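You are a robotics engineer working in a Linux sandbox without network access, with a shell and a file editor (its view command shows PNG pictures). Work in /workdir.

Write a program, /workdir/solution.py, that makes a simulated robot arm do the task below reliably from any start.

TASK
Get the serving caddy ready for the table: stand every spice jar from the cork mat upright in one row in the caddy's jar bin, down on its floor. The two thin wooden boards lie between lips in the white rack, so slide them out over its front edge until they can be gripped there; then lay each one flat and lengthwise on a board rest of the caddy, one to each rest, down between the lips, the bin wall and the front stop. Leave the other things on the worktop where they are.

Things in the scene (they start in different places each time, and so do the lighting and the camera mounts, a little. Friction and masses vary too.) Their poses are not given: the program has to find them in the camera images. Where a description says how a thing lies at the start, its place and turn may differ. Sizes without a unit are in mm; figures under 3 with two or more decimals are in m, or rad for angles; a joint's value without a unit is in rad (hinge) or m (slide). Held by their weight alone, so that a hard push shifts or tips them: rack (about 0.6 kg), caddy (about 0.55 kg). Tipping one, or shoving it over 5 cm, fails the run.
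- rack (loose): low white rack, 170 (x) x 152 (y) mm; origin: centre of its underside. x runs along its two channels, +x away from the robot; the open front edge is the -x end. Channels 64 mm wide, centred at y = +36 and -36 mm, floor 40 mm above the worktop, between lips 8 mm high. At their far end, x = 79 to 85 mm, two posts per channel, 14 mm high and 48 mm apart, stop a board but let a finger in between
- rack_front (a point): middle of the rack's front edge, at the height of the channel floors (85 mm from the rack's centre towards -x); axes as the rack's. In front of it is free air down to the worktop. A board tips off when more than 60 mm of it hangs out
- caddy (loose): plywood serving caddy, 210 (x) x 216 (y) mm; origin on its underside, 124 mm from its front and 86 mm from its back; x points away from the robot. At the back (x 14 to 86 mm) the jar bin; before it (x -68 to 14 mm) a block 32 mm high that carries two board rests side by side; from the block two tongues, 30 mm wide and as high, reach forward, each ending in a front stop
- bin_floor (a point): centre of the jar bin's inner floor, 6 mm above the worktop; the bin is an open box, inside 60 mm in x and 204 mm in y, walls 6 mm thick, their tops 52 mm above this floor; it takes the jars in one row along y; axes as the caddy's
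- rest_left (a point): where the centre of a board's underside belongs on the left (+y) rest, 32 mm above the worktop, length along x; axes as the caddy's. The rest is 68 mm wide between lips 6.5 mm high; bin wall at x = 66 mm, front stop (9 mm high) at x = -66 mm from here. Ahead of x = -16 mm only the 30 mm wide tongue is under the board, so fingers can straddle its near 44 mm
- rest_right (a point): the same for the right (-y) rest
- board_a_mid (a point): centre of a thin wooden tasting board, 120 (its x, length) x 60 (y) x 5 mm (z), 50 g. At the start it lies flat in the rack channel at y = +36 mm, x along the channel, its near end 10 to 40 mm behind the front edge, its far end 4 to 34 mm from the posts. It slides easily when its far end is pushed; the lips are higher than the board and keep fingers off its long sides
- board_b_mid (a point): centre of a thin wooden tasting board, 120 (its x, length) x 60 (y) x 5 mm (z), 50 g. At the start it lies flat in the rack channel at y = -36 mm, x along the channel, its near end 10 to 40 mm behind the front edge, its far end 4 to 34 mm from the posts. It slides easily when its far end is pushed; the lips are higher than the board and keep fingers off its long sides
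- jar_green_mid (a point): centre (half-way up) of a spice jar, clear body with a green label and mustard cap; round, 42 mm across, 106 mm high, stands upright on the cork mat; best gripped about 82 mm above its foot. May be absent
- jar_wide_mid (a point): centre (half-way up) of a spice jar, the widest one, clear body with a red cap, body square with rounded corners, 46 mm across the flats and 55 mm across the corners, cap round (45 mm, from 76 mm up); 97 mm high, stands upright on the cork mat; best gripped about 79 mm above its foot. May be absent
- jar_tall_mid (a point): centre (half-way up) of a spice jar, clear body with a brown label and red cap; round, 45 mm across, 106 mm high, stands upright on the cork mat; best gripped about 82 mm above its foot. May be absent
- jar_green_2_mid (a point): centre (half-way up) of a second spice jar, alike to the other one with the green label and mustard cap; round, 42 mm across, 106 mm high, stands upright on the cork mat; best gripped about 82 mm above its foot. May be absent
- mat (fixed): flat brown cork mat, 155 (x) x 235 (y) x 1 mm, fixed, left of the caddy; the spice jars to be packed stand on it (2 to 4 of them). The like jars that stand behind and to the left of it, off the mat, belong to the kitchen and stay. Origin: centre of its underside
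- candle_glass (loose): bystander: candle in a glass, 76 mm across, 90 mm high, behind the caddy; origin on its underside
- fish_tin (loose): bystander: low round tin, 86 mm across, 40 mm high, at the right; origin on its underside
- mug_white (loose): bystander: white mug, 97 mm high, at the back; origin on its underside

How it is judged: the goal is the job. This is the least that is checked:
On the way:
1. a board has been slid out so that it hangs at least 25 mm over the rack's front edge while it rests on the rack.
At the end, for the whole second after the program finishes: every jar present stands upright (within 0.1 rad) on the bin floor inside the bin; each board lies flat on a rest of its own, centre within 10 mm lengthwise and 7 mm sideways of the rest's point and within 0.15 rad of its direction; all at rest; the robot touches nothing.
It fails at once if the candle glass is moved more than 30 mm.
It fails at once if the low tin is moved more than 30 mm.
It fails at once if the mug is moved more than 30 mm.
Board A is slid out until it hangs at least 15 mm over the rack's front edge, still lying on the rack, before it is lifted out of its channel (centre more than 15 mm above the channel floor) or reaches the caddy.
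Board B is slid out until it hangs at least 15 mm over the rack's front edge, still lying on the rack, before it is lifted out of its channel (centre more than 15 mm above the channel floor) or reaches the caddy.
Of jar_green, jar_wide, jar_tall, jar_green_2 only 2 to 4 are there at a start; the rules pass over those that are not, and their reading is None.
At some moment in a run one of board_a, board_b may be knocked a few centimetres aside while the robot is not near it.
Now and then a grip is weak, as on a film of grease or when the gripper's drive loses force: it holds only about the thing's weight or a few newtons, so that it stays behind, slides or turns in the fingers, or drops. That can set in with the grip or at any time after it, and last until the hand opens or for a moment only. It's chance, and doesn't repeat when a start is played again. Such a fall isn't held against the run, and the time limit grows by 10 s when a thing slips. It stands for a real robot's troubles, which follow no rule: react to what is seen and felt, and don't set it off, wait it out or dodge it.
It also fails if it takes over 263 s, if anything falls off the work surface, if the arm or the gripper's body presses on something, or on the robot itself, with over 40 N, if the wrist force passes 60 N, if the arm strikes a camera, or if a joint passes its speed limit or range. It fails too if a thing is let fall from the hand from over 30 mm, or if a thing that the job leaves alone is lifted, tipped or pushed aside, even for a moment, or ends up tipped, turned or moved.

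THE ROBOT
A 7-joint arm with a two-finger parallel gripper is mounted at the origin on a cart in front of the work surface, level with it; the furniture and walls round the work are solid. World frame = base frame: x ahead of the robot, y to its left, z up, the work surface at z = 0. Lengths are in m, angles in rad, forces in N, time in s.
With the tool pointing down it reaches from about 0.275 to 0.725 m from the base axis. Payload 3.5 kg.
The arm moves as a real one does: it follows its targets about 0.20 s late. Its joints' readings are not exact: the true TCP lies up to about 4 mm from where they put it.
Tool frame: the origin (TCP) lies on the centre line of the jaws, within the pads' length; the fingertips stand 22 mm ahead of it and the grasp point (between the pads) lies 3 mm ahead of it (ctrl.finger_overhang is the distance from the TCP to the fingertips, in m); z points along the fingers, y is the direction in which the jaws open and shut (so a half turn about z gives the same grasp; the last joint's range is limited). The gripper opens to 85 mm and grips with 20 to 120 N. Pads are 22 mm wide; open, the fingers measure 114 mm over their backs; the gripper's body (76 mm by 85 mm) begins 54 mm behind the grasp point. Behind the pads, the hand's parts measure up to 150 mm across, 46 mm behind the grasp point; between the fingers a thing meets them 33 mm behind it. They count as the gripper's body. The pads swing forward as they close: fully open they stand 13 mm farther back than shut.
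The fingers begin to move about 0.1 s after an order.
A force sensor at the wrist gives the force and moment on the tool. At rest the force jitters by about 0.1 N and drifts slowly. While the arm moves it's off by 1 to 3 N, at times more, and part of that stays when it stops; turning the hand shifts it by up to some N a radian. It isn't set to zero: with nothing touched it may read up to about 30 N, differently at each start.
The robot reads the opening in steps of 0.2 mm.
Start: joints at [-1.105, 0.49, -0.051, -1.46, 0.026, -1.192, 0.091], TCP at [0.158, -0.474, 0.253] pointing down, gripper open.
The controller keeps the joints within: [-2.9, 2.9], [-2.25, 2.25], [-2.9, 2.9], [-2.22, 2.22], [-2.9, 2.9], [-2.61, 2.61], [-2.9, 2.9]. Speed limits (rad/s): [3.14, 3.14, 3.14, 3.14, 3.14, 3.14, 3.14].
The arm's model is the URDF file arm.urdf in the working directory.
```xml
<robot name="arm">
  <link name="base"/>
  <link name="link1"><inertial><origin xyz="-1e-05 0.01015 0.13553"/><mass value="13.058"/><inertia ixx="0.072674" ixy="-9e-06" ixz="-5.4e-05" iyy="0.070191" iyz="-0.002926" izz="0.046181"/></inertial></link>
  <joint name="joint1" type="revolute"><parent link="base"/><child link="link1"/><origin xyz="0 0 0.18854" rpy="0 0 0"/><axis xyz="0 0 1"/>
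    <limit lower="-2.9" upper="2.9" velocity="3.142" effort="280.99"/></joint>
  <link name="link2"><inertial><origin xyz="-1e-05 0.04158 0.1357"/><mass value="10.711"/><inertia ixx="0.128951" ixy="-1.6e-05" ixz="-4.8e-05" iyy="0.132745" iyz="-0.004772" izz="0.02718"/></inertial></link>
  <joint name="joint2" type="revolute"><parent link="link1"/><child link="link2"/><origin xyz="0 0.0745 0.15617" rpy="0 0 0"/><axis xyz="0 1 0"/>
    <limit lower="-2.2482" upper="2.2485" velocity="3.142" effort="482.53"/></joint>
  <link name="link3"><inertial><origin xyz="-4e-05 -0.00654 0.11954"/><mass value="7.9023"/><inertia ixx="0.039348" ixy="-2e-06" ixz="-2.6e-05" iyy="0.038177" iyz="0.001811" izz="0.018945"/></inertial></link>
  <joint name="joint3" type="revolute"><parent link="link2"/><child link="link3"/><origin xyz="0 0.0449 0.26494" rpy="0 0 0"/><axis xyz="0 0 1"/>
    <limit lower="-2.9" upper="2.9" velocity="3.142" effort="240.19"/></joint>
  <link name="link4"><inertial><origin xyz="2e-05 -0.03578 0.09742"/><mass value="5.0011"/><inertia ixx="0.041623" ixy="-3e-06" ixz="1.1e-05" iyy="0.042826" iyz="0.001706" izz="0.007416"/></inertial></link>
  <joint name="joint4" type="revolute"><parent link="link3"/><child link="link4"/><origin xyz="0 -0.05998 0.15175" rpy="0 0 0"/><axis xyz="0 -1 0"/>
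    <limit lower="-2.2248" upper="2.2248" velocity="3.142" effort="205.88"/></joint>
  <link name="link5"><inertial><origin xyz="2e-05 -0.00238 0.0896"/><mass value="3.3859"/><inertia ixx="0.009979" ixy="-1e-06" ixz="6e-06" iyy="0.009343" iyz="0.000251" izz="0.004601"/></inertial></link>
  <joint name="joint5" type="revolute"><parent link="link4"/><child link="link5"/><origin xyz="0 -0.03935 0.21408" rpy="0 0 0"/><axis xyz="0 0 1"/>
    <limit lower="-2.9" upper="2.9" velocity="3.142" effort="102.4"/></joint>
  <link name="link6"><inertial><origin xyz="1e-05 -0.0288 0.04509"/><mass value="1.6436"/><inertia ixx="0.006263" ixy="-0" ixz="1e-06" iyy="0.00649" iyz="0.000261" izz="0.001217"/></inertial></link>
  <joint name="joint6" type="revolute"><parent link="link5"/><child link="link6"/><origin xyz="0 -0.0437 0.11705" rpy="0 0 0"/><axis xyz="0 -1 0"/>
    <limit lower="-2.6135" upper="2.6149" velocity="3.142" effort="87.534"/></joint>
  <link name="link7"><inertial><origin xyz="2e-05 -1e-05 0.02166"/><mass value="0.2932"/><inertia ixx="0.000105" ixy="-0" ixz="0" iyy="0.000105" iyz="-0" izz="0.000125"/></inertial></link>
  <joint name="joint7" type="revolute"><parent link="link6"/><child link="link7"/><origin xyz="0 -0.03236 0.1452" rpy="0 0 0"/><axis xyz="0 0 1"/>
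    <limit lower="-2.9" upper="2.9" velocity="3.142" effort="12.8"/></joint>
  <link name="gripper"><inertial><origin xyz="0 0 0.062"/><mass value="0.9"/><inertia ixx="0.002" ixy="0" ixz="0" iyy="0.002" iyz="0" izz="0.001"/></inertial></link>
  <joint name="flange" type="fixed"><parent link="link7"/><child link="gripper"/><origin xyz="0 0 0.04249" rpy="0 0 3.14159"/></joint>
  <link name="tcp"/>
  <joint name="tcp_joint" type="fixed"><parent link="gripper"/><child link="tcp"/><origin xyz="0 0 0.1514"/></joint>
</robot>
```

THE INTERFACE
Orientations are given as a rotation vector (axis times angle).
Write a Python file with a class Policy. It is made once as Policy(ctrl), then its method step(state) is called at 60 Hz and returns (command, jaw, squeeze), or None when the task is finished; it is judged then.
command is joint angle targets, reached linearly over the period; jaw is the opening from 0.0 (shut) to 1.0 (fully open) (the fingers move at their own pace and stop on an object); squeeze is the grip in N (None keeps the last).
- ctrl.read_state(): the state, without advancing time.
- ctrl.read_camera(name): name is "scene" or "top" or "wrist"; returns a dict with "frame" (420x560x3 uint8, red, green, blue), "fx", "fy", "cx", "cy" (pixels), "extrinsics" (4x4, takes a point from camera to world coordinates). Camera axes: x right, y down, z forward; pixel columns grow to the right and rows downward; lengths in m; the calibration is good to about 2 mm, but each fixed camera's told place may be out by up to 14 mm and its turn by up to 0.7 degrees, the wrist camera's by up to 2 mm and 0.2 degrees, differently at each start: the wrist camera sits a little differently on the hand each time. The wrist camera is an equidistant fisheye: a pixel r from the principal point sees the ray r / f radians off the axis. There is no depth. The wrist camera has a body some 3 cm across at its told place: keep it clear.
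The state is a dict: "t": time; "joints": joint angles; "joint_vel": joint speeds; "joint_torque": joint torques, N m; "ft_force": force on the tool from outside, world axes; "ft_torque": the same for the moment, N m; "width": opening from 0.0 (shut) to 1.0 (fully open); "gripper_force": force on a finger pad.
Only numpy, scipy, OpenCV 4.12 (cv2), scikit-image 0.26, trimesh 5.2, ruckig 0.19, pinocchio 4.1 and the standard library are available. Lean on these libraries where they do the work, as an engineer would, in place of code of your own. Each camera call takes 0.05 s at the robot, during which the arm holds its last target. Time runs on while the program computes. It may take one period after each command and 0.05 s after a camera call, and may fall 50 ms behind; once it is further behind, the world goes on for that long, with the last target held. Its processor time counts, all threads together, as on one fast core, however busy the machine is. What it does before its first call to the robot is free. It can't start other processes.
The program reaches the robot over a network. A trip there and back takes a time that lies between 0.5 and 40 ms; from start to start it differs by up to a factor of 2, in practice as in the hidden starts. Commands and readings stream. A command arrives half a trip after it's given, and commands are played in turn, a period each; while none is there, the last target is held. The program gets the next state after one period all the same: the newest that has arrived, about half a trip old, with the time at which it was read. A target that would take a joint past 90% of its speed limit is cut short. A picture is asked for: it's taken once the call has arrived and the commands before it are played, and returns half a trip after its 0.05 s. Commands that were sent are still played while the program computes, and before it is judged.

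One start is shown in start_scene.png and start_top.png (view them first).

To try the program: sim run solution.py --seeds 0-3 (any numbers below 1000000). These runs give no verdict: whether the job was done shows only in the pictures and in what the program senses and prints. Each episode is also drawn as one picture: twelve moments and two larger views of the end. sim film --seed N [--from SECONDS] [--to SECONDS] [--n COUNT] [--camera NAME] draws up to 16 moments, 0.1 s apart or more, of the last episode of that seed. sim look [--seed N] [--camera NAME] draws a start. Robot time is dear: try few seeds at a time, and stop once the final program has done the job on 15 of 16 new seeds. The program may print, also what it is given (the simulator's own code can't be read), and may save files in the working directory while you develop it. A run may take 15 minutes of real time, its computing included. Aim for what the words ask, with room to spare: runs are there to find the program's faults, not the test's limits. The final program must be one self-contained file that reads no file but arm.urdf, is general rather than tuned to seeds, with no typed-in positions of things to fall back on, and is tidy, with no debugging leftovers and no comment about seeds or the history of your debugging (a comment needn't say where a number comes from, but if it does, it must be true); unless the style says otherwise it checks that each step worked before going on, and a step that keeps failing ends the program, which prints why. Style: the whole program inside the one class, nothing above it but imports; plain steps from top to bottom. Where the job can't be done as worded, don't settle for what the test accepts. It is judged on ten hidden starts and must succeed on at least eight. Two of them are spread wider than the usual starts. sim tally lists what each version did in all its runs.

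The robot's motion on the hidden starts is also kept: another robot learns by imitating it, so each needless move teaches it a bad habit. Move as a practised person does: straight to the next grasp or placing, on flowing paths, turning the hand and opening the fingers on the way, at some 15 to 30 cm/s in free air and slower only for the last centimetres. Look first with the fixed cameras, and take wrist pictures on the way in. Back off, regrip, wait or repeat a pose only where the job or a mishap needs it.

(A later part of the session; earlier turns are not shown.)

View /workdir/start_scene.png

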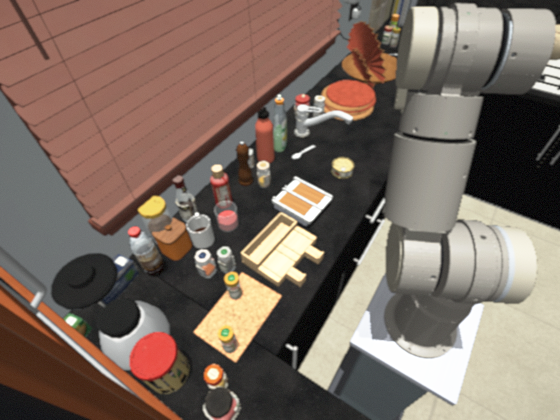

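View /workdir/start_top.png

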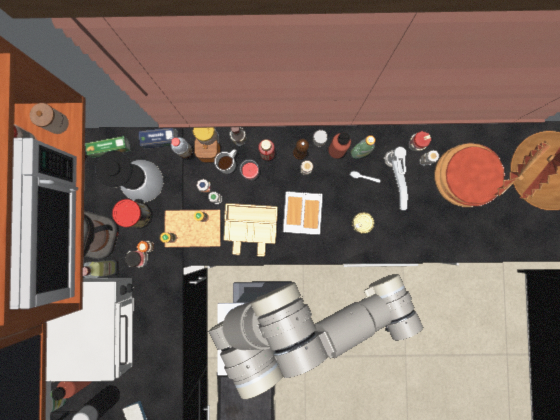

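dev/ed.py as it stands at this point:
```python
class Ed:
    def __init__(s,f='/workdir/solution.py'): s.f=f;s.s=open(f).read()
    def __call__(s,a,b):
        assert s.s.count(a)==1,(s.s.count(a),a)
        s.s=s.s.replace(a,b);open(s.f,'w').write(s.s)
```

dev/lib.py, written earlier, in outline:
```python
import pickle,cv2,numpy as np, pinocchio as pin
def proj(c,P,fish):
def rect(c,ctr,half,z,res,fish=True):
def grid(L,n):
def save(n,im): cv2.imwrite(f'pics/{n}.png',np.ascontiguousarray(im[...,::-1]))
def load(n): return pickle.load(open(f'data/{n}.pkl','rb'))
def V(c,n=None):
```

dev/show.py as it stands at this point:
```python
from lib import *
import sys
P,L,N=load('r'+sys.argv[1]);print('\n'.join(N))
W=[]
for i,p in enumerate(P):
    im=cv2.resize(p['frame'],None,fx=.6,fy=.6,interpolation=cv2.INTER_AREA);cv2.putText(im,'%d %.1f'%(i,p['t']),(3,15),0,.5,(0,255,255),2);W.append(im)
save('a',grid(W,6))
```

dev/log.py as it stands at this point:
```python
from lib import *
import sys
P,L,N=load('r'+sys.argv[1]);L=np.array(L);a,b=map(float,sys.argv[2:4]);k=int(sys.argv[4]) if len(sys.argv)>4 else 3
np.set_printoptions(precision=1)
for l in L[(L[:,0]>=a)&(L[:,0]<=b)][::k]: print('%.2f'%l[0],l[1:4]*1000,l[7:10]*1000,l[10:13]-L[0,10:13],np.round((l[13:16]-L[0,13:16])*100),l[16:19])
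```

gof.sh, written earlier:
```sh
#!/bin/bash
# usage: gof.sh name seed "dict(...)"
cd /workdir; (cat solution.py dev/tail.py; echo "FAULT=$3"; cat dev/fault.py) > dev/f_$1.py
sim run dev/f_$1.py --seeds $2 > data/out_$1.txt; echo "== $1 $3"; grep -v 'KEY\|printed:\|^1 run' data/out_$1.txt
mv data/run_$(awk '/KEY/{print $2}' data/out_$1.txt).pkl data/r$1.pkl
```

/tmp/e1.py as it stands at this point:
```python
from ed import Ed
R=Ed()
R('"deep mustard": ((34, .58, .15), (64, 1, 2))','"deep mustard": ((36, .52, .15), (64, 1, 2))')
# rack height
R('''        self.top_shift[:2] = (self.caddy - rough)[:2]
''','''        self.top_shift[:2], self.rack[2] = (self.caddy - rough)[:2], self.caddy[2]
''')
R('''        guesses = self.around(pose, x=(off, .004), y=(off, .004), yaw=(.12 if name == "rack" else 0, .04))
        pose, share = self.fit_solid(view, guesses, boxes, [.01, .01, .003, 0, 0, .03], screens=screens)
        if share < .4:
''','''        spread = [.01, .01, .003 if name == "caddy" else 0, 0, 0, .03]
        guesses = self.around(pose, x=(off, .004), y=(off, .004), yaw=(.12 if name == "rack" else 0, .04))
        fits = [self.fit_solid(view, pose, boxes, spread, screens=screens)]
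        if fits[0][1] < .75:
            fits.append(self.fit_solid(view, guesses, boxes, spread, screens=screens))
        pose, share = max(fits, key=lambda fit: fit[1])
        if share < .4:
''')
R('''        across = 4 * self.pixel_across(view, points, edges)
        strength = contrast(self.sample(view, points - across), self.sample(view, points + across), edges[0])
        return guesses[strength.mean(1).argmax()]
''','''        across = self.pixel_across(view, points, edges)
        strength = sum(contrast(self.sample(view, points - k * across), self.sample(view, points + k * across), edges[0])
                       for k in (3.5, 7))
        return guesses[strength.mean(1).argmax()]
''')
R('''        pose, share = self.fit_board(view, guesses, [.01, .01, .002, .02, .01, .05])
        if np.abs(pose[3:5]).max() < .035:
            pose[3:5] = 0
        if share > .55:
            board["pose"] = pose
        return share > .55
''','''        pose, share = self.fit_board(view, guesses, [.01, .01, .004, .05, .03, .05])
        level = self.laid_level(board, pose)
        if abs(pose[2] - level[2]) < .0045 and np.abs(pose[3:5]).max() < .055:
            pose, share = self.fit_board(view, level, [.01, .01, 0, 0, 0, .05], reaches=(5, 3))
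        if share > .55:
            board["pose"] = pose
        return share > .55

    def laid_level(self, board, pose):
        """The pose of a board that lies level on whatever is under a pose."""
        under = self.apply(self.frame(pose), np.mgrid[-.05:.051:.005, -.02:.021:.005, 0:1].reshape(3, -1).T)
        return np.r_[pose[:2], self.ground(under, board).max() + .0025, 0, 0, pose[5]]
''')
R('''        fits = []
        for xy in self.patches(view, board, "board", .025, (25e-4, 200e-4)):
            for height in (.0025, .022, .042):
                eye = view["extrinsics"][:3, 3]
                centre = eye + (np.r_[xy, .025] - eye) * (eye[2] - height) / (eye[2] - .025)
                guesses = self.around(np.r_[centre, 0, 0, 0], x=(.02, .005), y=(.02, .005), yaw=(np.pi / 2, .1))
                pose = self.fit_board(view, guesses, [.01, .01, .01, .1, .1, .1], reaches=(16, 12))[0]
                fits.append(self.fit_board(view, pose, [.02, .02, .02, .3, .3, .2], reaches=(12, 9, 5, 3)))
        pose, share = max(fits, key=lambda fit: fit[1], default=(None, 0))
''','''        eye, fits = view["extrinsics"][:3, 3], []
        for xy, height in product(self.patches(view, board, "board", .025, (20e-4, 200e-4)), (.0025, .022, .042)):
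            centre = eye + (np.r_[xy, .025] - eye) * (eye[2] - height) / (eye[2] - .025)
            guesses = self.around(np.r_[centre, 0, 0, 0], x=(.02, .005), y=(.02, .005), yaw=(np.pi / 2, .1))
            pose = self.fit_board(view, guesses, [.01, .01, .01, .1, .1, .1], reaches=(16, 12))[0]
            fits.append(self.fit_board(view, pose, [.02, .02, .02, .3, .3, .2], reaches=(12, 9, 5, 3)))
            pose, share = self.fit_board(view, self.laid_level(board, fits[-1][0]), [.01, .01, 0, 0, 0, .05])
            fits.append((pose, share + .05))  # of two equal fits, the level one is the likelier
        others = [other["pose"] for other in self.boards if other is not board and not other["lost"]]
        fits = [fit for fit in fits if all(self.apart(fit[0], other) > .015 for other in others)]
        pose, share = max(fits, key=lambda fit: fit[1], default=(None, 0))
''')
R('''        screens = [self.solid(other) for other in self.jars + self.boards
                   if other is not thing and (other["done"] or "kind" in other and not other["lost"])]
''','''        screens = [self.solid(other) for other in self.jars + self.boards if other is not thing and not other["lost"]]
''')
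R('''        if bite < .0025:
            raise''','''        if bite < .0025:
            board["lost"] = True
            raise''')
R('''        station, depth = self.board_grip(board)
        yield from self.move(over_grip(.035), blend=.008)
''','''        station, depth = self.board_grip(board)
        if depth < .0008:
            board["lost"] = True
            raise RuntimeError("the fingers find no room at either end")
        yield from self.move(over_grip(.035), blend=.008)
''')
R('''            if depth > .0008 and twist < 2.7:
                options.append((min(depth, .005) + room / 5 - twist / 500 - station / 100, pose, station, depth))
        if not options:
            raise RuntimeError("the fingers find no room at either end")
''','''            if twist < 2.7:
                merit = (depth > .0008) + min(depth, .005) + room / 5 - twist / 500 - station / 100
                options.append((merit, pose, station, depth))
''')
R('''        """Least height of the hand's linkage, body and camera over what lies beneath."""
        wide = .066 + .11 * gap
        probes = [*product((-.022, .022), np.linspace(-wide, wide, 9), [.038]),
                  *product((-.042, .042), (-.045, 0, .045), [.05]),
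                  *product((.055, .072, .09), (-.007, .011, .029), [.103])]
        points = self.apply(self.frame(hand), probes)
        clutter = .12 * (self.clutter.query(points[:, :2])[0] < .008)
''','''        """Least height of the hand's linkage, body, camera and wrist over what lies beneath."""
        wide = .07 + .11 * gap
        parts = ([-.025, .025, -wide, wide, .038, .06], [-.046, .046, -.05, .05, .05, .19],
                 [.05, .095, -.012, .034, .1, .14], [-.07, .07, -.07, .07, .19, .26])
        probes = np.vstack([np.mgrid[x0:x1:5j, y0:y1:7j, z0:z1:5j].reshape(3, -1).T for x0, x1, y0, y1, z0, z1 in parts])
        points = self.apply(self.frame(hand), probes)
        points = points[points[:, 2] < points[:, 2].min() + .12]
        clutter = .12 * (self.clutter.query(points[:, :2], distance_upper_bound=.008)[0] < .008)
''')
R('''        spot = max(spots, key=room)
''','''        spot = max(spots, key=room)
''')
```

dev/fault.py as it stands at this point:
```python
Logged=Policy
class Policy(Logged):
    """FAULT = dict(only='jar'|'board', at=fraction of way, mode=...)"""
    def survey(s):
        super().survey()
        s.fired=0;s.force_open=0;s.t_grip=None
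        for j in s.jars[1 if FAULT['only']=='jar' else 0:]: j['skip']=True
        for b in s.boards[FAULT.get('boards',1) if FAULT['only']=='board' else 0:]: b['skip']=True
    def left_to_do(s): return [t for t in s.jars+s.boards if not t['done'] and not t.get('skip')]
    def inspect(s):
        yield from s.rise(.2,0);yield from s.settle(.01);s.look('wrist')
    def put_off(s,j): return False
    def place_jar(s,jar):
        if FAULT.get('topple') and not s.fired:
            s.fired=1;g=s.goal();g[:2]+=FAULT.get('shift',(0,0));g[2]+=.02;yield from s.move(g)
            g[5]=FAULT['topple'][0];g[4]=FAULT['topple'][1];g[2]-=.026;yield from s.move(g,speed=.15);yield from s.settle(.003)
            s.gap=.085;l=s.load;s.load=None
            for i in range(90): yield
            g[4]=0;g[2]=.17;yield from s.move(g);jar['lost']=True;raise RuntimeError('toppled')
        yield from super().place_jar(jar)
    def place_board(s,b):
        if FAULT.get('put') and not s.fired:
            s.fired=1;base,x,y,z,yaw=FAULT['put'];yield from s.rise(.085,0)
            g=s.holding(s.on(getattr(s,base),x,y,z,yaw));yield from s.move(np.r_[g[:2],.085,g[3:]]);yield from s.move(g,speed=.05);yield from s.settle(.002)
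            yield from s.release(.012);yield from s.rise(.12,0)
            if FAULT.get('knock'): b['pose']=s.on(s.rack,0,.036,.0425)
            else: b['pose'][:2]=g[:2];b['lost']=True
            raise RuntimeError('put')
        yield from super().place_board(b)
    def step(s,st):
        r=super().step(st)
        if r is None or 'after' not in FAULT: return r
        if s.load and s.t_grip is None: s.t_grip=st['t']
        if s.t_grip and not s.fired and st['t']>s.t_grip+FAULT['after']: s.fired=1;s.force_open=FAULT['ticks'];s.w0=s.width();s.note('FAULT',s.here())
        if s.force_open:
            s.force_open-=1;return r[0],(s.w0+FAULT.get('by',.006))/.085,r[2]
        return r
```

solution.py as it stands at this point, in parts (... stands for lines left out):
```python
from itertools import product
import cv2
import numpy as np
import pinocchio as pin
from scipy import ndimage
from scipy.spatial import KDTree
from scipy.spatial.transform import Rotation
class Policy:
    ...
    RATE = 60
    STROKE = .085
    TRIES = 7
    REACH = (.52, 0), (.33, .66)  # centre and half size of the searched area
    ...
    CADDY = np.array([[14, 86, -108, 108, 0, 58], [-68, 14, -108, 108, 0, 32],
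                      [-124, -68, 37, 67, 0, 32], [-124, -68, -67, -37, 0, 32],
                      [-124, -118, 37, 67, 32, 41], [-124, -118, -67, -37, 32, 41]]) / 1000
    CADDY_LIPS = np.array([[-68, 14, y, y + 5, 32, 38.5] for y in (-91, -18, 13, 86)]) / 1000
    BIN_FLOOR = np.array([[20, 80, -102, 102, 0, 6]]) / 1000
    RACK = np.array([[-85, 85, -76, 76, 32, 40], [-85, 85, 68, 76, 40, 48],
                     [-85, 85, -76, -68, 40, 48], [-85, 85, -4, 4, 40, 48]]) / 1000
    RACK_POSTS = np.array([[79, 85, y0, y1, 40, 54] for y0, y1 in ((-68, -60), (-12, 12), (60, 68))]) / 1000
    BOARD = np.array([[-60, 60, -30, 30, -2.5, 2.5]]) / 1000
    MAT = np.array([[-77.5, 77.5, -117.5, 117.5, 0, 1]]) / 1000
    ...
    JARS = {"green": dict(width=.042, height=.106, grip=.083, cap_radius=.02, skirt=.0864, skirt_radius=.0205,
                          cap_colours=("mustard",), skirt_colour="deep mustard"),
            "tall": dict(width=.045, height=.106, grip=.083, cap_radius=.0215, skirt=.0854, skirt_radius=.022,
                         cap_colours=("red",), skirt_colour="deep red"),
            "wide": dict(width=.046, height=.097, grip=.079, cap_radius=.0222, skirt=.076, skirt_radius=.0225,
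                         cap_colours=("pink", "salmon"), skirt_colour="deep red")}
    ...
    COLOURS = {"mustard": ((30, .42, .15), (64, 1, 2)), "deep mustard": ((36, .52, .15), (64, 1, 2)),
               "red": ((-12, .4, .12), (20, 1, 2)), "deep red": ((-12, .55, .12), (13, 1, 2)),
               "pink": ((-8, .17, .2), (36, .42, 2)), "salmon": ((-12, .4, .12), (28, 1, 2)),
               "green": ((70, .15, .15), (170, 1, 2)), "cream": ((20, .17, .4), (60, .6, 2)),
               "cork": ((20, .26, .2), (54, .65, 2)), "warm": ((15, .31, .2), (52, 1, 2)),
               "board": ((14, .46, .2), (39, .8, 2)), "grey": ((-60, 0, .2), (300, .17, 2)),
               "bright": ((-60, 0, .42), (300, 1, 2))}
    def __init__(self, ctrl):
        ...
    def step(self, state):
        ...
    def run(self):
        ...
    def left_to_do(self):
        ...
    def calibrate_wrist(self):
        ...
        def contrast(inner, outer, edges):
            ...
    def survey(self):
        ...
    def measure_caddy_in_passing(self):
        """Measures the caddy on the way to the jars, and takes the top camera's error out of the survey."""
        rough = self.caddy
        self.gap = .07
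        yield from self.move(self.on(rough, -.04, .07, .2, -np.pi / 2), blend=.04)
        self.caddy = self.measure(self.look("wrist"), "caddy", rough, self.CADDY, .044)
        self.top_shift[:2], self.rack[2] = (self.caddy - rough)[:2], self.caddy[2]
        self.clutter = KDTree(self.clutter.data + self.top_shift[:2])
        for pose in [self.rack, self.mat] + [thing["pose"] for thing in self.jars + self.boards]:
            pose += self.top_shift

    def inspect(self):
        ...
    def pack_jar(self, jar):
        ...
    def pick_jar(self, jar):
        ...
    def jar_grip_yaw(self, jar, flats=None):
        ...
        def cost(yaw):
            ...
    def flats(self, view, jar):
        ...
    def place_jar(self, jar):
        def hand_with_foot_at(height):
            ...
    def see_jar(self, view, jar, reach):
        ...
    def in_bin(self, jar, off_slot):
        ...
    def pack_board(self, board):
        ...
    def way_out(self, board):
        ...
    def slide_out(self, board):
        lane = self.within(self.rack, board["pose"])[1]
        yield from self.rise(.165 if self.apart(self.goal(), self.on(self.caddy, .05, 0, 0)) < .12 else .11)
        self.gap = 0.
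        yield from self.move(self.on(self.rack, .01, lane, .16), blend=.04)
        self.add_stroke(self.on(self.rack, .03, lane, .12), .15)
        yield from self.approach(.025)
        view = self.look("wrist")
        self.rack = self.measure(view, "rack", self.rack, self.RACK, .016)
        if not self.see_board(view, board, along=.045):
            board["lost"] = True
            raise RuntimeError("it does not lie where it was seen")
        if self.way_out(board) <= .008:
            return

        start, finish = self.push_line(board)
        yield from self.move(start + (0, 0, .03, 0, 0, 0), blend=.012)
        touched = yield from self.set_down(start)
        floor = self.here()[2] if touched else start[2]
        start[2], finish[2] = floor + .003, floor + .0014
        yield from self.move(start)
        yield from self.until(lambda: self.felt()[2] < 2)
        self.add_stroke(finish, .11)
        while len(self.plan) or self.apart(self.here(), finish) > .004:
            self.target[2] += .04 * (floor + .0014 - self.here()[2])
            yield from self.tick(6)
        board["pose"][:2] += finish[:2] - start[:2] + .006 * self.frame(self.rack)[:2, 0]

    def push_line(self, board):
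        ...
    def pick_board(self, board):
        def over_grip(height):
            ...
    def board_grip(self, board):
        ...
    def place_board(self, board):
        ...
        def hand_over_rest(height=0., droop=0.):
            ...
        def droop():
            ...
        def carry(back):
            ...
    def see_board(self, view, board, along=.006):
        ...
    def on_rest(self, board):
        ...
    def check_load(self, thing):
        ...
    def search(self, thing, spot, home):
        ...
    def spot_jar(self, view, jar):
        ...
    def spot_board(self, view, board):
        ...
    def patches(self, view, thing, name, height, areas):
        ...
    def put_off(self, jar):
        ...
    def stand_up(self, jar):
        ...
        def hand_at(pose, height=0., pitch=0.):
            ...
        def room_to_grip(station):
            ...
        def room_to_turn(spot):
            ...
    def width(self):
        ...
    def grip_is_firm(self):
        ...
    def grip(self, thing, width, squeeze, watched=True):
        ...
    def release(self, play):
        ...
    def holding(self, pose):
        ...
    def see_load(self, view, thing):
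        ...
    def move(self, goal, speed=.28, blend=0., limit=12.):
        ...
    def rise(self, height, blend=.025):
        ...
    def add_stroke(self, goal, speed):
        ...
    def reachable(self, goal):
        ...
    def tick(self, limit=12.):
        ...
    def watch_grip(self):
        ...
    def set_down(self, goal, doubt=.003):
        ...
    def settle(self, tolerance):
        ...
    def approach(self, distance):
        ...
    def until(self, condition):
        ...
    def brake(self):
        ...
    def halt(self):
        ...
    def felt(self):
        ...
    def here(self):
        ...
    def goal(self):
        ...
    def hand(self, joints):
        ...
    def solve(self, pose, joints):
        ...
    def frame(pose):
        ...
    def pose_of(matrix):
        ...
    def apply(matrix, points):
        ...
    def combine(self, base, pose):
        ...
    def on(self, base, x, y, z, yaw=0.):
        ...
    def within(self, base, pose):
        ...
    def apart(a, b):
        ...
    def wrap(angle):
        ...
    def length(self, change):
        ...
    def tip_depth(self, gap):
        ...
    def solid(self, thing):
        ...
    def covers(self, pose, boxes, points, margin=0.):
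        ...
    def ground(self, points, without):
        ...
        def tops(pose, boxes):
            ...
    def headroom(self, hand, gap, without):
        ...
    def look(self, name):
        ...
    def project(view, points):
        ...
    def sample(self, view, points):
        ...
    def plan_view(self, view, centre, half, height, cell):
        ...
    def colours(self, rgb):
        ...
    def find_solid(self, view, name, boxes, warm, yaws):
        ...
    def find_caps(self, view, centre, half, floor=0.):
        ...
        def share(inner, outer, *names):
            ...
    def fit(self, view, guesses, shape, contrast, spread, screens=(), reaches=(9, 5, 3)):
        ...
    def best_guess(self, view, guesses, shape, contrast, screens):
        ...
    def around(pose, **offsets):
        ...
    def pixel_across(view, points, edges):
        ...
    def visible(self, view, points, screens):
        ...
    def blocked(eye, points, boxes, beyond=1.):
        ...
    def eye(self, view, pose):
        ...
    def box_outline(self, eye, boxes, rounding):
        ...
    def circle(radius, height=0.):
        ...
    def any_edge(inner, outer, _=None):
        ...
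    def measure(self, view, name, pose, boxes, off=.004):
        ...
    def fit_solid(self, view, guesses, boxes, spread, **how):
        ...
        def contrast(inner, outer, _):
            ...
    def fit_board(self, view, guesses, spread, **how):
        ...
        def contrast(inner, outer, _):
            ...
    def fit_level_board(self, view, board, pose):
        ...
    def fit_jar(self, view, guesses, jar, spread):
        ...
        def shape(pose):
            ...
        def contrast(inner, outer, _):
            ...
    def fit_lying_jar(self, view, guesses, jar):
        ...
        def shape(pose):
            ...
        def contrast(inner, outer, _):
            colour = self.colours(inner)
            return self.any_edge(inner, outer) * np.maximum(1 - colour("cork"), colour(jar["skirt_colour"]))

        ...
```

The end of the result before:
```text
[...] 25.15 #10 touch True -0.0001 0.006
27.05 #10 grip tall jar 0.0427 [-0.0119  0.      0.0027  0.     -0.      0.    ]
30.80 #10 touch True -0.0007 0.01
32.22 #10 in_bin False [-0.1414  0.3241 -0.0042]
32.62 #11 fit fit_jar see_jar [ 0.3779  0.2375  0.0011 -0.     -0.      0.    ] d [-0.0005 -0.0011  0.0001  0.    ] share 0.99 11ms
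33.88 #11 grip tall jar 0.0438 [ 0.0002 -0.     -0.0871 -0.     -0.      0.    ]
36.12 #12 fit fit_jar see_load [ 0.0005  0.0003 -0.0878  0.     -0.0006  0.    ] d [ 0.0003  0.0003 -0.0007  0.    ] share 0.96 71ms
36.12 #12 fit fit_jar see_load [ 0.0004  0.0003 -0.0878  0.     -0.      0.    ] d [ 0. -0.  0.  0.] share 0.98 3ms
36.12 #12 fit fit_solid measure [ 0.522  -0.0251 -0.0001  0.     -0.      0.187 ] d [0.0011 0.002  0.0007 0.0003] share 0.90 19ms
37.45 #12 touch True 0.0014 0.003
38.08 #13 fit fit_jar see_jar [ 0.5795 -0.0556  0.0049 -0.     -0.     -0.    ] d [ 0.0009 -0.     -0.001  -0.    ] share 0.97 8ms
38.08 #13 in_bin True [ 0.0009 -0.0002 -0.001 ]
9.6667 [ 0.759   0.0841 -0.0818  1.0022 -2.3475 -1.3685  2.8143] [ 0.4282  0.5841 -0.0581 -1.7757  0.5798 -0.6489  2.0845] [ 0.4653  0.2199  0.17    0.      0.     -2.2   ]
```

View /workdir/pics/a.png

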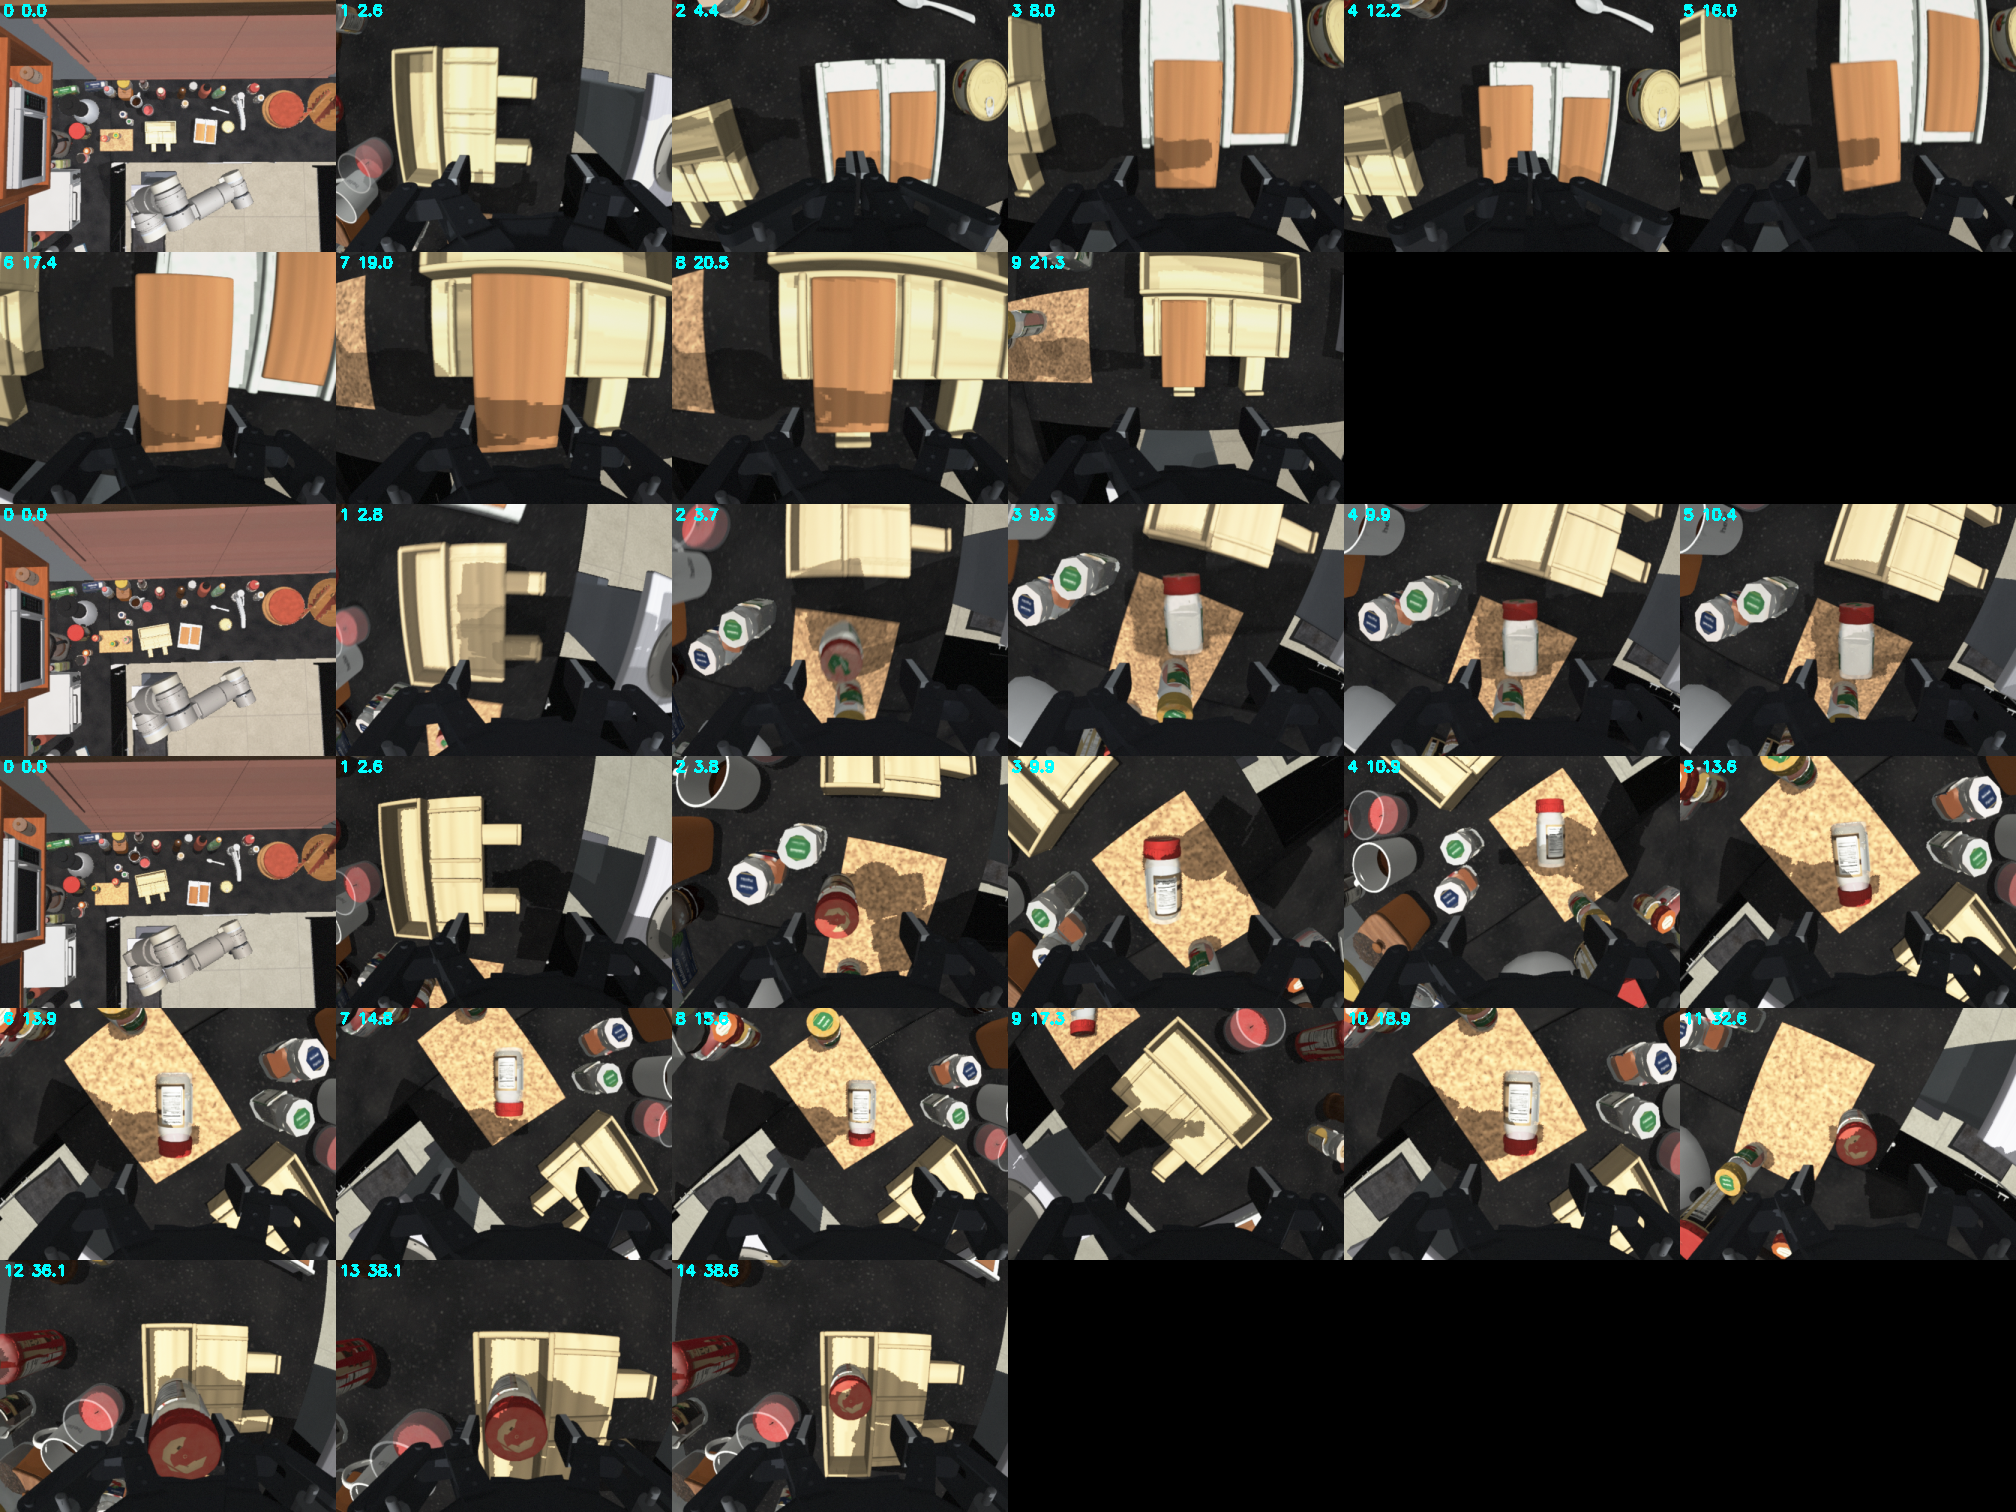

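```bash
cd /workdir/dev && cat > e.py <<'EOF'
from ed import Ed
R=Ed()
R('''np.maximum(1 - colour("cork"), colour(jar["skirt_colour"]))''','''np.maximum(1 - .55 * colour("cork"), colour(jar["skirt_colour"]))''')
R('''        self.top_shift[:2], self.rack[2] = (self.caddy - rough)[:2], self.caddy[2]
''','''        self.top_shift[:2] = (self.caddy - rough)[:2]
''')
R('''        lane = self.within(self.rack, board["pose"])[1]
''','''        lane, self.rack[2] = self.within(self.rack, board["pose"])[1], self.caddy[2]
''')
R=Ed('/workdir/dev/fault.py')
R("        for j in s.jars[1 if","        if FAULT.get('full'): return\n        for j in s.jars[1 if")
R("    def inspect(s):\n","    def inspect(s):\n        if FAULT.get('full'): return (yield from super().inspect())\n")
R("def put_off(s,j): return False","def put_off(s,j): return FAULT.get('full') and super().put_off(j)")
EOF
python e.py; cd ..; cat > dev/t7.py <<'EOF'
from lib import *
import sys,time;sys.path.insert(0,'/workdir')
from solution import Policy
from scipy.spatial import KDTree
p=Policy.__new__(Policy);p.ctrl=type('c',(),{'finger_overhang':.022})
p.caddy=np.array([2.,0,0,0,0,0]);p.rack=p.caddy;p.boards=[];p.clutter=KDTree([[3,3]])
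f=p.fit_lying_jar
def g(*a):
    r=f(*a);print('  (%.2f %.2f)'%(r[0][5],r[1]),end='');return r
p.fit_lying_jar=g;p.find_caps=lambda *a:[]
for n,k,I in (('rB','green',(3,4)),('rA','green',(4,5)),('rH','wide',(3,4)),('rI','tall',range(3,11))):
  P,L,N=load(n)
  for i in I:
    j=dict(p.JARS[k],kind=k,pose=np.zeros(6),lost=True,lying=False,done=False);p.jars=[j]
    r=p.spot_jar(V(P[i]),j);print(' ',n,i,r)
EOF
python dev/t7.py
```

```text
  (-1.19 0.67)  (2.46 0.29)  (-1.21 0.79)  rB 3 True
  (-1.20 0.76)  (2.51 0.27)  (-1.21 0.84)  rB 4 True
  (0.92 0.52)  (1.70 0.48)  (-2.40 0.95)  rA 4 True
  (0.89 0.58)  (1.78 0.47)  (-2.40 0.93)  rA 5 True
  (-1.12 0.85)  (3.02 0.32)  (-1.13 0.85)  rH 3 True
  (-1.12 0.91)  (2.24 0.36)  (-1.12 0.92)  rH 4 True
  (1.02 0.44)  (1.02 0.44)  (-2.21 0.59)  rI 3 False
  (-0.61 0.46)  (2.41 0.45)  (-3.16 0.54)  (1.01 0.52)  (1.04 0.52)  (-2.16 0.82)  rI 4 True
  (-0.22 0.51)  (2.42 0.42)  (-3.08 0.45)  (1.00 0.57)  (1.05 0.49)  (-2.16 0.69)  rI 5 True
  (-0.13 0.43)  (2.35 0.40)  (-3.06 0.46)  (-0.44 0.35)  (1.06 0.45)  (-2.22 0.52)  rI 6 False
  (1.04 0.51)  (1.16 0.35)  (-2.18 0.65)  (-0.67 0.43)  (2.09 0.72)  (-2.81 0.89)  rI 7 True
  (-0.36 0.42)  (2.63 0.34)  (-1.31 0.49)  (-0.57 0.36)  (1.02 0.55)  (-2.21 0.52)  rI 8 False
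  (0.96 0.59)  (1.39 0.37)  (-2.12 0.80)  (-0.48 0.41)  (2.87 0.39)  (-1.35 0.46)  (-0.50 0.37)  (2.73 0.26)  (-2.31 0.00)  (-0.91 0.44)  (2.94 0.69)  (-2.11 0.63)  rI 9 True
  (-1.10 0.41)  (2.89 0.49)  (-3.08 0.48)  (0.98 0.54)  (1.04 0.51)  (-2.15 0.69)  rI 10 True
```

```bash
cd /workdir/dev && cat > e.py <<'EOF'
from ed import Ed
R=Ed()
R('''np.maximum(1 - .55 * colour("cork"), colour(jar["skirt_colour"]))''','''np.maximum(1 - colour("cork"), colour(jar["skirt_colour"]))''')
R('''        return self.fit(view, guesses, shape, contrast, [.01, .01, .002, 0, 0, .1])''','''        pose, share = self.fit(view, guesses, shape, contrast, [.01, .01, .002, 0, 0, .1])
        neck = np.stack(np.meshgrid(np.linspace(-.024, -.014, 5), np.linspace(-.01, .01, 7), [.018]), -1)[:, :, 0]
        colour = self.colours(self.sample(view, self.apply(self.frame(pose), neck)))
        return pose, .65 * share + .35 * np.mean(colour("grey") * colour("bright"))''')
R('''"""Fits a lying jar by its two sides and the upper halves of its cap's rims."""''','''"""Fits a lying jar by its two sides and the upper halves of its cap's rims; its pale neck confirms it."""''')
R('''        if share > .65:
            jar.update(pose=pose, lying=True)
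        return share > .65''','''        if share > .62:
            jar.update(pose=pose, lying=True)
        return share > .62''')
EOF
python e.py; cd ..; python dev/t7.py
dev/gof.sh H 47 "dict(only='jar',topple=(-1.2,.75),full=True)" & 
dev/gof.sh J 56 "dict(only='jar',after=1.9,ticks=20,full=True)" & 
dev/gof.sh K 49 "dict(only='board',after=1.5,ticks=9,by=.0005)" & wait
```

```text
  (-1.19 0.79)  (2.47 0.19)  (-1.21 0.87)  rB 3 True
  (-1.20 0.87)  (2.51 0.19)  (-1.21 0.89)  rB 4 True
  (0.92 0.32)  (1.70 0.30)  (-2.40 0.91)  rA 4 True
  (0.89 0.38)  (1.78 0.26)  (-2.40 0.92)  rA 5 True
  (-1.12 0.90)  (3.02 0.21)  (-1.13 0.90)  rH 3 True
  (-1.12 0.94)  (2.87 0.19)  (-1.12 0.95)  rH 4 True
  (1.00 0.28)  (1.00 0.28)  (-2.21 0.73)  rI 3 True
  (-0.61 0.31)  (2.46 0.22)  (-3.15 0.34)  (1.01 0.34)  (1.04 0.31)  (-2.16 0.86)  rI 4 True
  (-0.22 0.34)  (2.62 0.24)  (-3.07 0.27)  (1.00 0.36)  (1.05 0.30)  (-2.16 0.77)  rI 5 True
  (-0.13 0.32)  (2.34 0.25)  (-3.05 0.31)  (1.00 0.34)  (1.05 0.27)  (-2.22 0.69)  rI 6 True
  (1.00 0.34)  (1.16 0.23)  (-2.20 0.75)  (-0.67 0.28)  (2.09 0.47)  (-2.81 0.58)  rI 7 True
  (-0.55 0.25)  (2.63 0.24)  (-1.53 0.50)  (-0.57 0.25)  (1.01 0.33)  (-2.22 0.69)  rI 8 True
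  (0.96 0.34)  (1.39 0.21)  (-2.13 0.81)  (-0.33 0.19)  (2.87 0.25)  (-1.35 0.30)  (-0.49 0.25)  (2.73 0.17)  (-2.31 0.00)  (-0.82 0.26)  (2.94 0.45)  (-2.11 0.40)  rI 9 True
  (-0.34 0.27)  (2.89 0.30)  (-2.99 0.35)  (0.98 0.32)  (1.06 0.31)  (-2.15 0.79)  rI 10 True
== K dict(only='board',after=1.5,ticks=9,by=.0005)
seed 49: ran (14.38 s, 0.36 s of it while the program computed)
  peaks (forces smoothed over 0.04 s; joint_speed as a share of its limit): {'wrist_N': 14.89, 'joint_speed': 0.56}
    The caddy is ready.
seed 49 drawn, picture: /workdir/pics/film_106_49.png
== J dict(only='jar',after=1.9,ticks=20,full=True)
seed 56: ran (35.77 s, 0.29 s of it while the program computed)
  peaks (forces smoothed over 0.04 s; joint_speed as a share of its limit): {'wrist_N': 17.39, 'joint_speed': 0.63}
    6.7 s, green jar: the grip went weak
    7.2 s, green jar: it left the fingers
    The caddy is ready.
seed 56 drawn, picture: /workdir/pics/film_108_56.png
== H dict(only='jar',topple=(-1.2,.75),full=True)
seed 47: ran (66.91 s, 0.63 s of it while the program computed)
  peaks (forces smoothed over 0.04 s; joint_speed as a share of its limit): {'wrist_N': 20.06, 'joint_speed': 0.59}
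    9.1 s, wide jar: toppled
    The caddy is ready.
seed 47 drawn, picture: /workdir/pics/film_107_47.png
```

```bash
cd /workdir; python dev/show.py J | grep -v find_solid | cut -c1-170 | sed -n 5,22p; python dev/show.py K | cut -c1-170 | tail -9; python dev/log.py K 9.8 11.5 4
```

View /workdir/pics/film_107_47.png

```text
3.59 #2 fit fit_jar see_jar [ 0.4331  0.1459  0.0005 -0.     -0.      0.    ] d [-0.0005 -0.0016  0.0005  0.    ] share 0.97 11ms
4.67 #2 grip green jar 0.0405 [ 0.0002 -0.     -0.0871 -0.     -0.      0.    ]
6.52 #3 fit fit_jar see_load [ 0.0011  0.0003 -0.0886 -0.     -0.0242 -0.    ] d [ 0.0009  0.0003 -0.0016 -0.    ] share 0.98 63ms
6.52 #3 fit fit_jar see_load [-0.0008  0.0006 -0.0871  0.     -0.     -0.    ] d [ 0.0007  0.0002  0.0016 -0.    ] share 1.00 3ms
6.52 #3 fit fit_solid measure [ 0.5303 -0.0117 -0.0003 -0.      0.     -0.0486] d [0.0007 0.0024 0.0006 0.    ] share 0.90 21ms
6.58 #3 FAULT [ 0.5721 -0.052   0.2074 -0.001   0.0003 -1.6241]
6.70 #3 BRAKE
6.90 #4 fit fit_jar see_load [ 0.0209  0.0008 -0.1237 -0.     -0.1273 -0.    ] d [ 0.0207  0.0008 -0.0367 -0.    ] share 0.16 64ms
7.15 #4 BRAKE
7.37 #5 fit fit_jar see_jar [ 0.5897 -0.054   0.0057  0.      0.     -0.    ] d [ 0.0003 -0.001   0.     -0.    ] share 0.77 8ms
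7.37 #5 in_bin True [0.0114 0.0027 0.    ]
7.37 #5 in_bin False [-0.0811  0.3377 -0.0057]
9.32 #6 fit fit_jar see_jar [ 0.5177  0.3654  0.0007 -0.     -0.      0.    ] d [ 0.0001 -0.0002  0.0007  0.    ] share 0.95 7ms
10.38 #6 grip tall jar 0.0438 [ 0.0002 -0.     -0.0872 -0.     -0.      0.    ]
12.55 #7 fit fit_jar see_load [-0.001   0.0004 -0.0874 -0.     -0.0056 -0.    ] d [-0.0012  0.0004 -0.0002 -0.    ] share 0.98 73ms
12.55 #7 fit fit_jar see_load [-0.0013  0.0005 -0.0866 -0.     -0.     -0.    ] d [ 0.0004  0.0001  0.0008 -0.    ] share 0.98 1ms
12.55 #7 fit fit_solid measure [ 0.5311 -0.0121 -0.0003 -0.      0.     -0.0499] d [ 0.0008 -0.0004  0.     -0.0013] share 0.84 23ms
13.93 #7 touch True 0.0009 0.003
9.08 #3 grip first board 0.0585 [ 0.0398  0.     -0.0082  0.      0.     -0.    ]
9.43 #4 fit fit_board see_load [ 0.0404  0.0004 -0.0113  0.0003  0.0148  0.0005] d [ 0.0006  0.0004 -0.0031  0.0005] share 0.90 54ms
10.60 #4 FAULT [ 0.4588 -0.0501  0.0755 -0.0001 -0.0005  0.1727]
10.87 #5 fit fit_board see_load [ 0.0404  0.0004 -0.0111  0.0008  0.0131 -0.0004] d [ 0.0006  0.0004 -0.0029 -0.0004] share 0.91 55ms
10.87 #5 fit fit_solid measure [ 0.5615 -0.0128  0.0002  0.      0.      0.2073] d [ 0.0013  0.0023 -0.0006  0.0015] share 0.97 22ms
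11.62 #5 touch True 0.0012 0.003
12.22 #6 fit fit_board see_board [0.5    0.0275 0.033  0.0075 0.0029 0.208 ] d [ 0.0001  0.0001 -0.0017  0.0006] share 0.96 24ms
12.22 #6 fit fit_board fit_level_board [0.4999 0.0275 0.0331 0.     0.     0.2076] d [-0.0001  0.     -0.0016 -0.0004] share 0.96 13ms
12.22 #6 on_rest True [-0.052   0.0521  0.0345 -0.     -0.      0.0002]
9.80 [ 456.7 -215.8   78.7] [ 456.7 -246.5   78.9] [-0.  -1.3  0.6] [-8. 14. 19.] [57.6 64.   0. ]
9.87 [ 456.7 -197.7   78.3] [ 456.5 -239.3   78.7] [-0.6 -0.8 -0.4] [-6. 12. 18.] [57.6 64.   0. ]
9.93 [ 456.7 -179.1   77.9] [ 456.7 -227.8   78.4] [-1.7 -1.   0. ] [-4. 14. 21.] [57.6 64.   0. ]
10.00 [ 456.8 -160.4   77.4] [ 457.2 -213.    78.2] [-0.8 -0.3 -2. ] [ 0. 13. 20.] [57.6 64.   0. ]
10.07 [ 456.8 -141.8   77. ] [ 457.8 -196.6   78.1] [-1.8 -0.1 -1.3] [ 1. 13. 20.] [57.6 64.   0. ]
10.13 [ 456.9 -123.2   76.6] [ 458.3 -179.1   77.9] [-0.4 -0.2  0. ] [ 5. 13. 20.] [57.6 64.   0. ]
10.20 [ 456.9 -104.5   76.2] [ 458.6 -160.9   77.6] [ 0.4  0.2 -0.7] [ 4. 12. 22.] [57.6 64.   0. ]
10.27 [457.  -85.9  75.8] [ 458.7 -142.6   77.2] [ 0.1 -0.5 -0.1] [ 5. 12. 21.] [57.6 64.   0. ]
10.33 [457.  -67.3  75.3] [ 458.8 -124.3   76.9] [-1.8  0.8 -1.1] [ 5. 13. 23.] [57.6 64.   0. ]
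10.40 [457.  -48.6  74.9] [ 458.9 -105.7   76.6] [ 2.1  0.2 -1.1] [ 6. 13. 23.] [57.6 64.   0. ]
10.47 [457.1 -30.   74.5] [458.9 -87.1  76.2] [ 0.5  0.2 -1.4] [ 5. 14. 22.] [57.6 64.   0. ]
10.53 [457.1 -12.3  74.1] [458.9 -68.6  75.8] [ 0.5 -0.1 -1.4] [ 5. 13. 23.] [57.6 64.   0. ]
10.60 [457.2   2.2  73.8] [458.8 -50.1  75.5] [-1.6  0.5 -2.3] [ 5. 14. 23.] [57.6 64.   0. ]
10.67 [457.2  11.5  73.5] [458.8 -32.2  75.1] [-0.5  1.   0.2] [ 8. 14. 24.] [57.6 64.   0. ]
10.73 [457.4  15.7  71.5] [458.6 -16.   74.8] [ 0.3  0.8 -0.1] [12. 14. 24.] [57.6 64.   0. ]
10.80 [458.1  16.7  66.2] [458.5  -3.1  74.4] [0.4 0.4 0.7] [14. 15. 26.] [57.6 64.   0. ]
10.87 [458.8  16.9  60.4] [459.    5.8  74. ] [0.1 1.5 0.5] [13. 17. 25.] [57.6 64.   0. ]
10.98 [459.6  17.8  57.4] [459.5  13.   68.6] [-0.3 -0.3 -1. ] [ 7. 14. 26.] [57.6 64.   0. ]
11.05 [460.4  19.1  54. ] [459.   14.3  64.6] [-0.5  0.3 -0.2] [ 5. 14. 26.] [57.6 64.   0. ]
11.12 [460.4  19.1  47.5] [458.8  15.5  60.9] [ 0.1  0.2 -0.3] [ 5. 15. 26.] [57.6 64.   0. ]
11.18 [460.4  19.1  45.8] [459.4  16.6  57.3] [ 0.5 -0.7 -0.1] [ 4. 13. 25.] [57.6 64.   0. ]
11.25 [460.4  19.1  45.3] [459.8  17.5  52.9] [ 0.1  0.7 -1.6] [ 5. 13. 25.] [57.6 64.   0. ]
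11.32 [460.4  19.1  44.6] [459.9  18.   49.5] [ 0.   0.2 -1.4] [ 4. 14. 25.] [57.6 64.   0. ]
11.38 [460.4  19.1  43.9] [460.2  18.4  47.4] [ 0.5  0.2 -0.7] [ 5. 13. 23.] [57.6 64.   0. ]
11.45 [460.4  19.1  43.1] [460.6  18.6  46.3] [ 0.7  0.3 -0.6] [ 5. 13. 24.] [57.6 64.   0. ]
```

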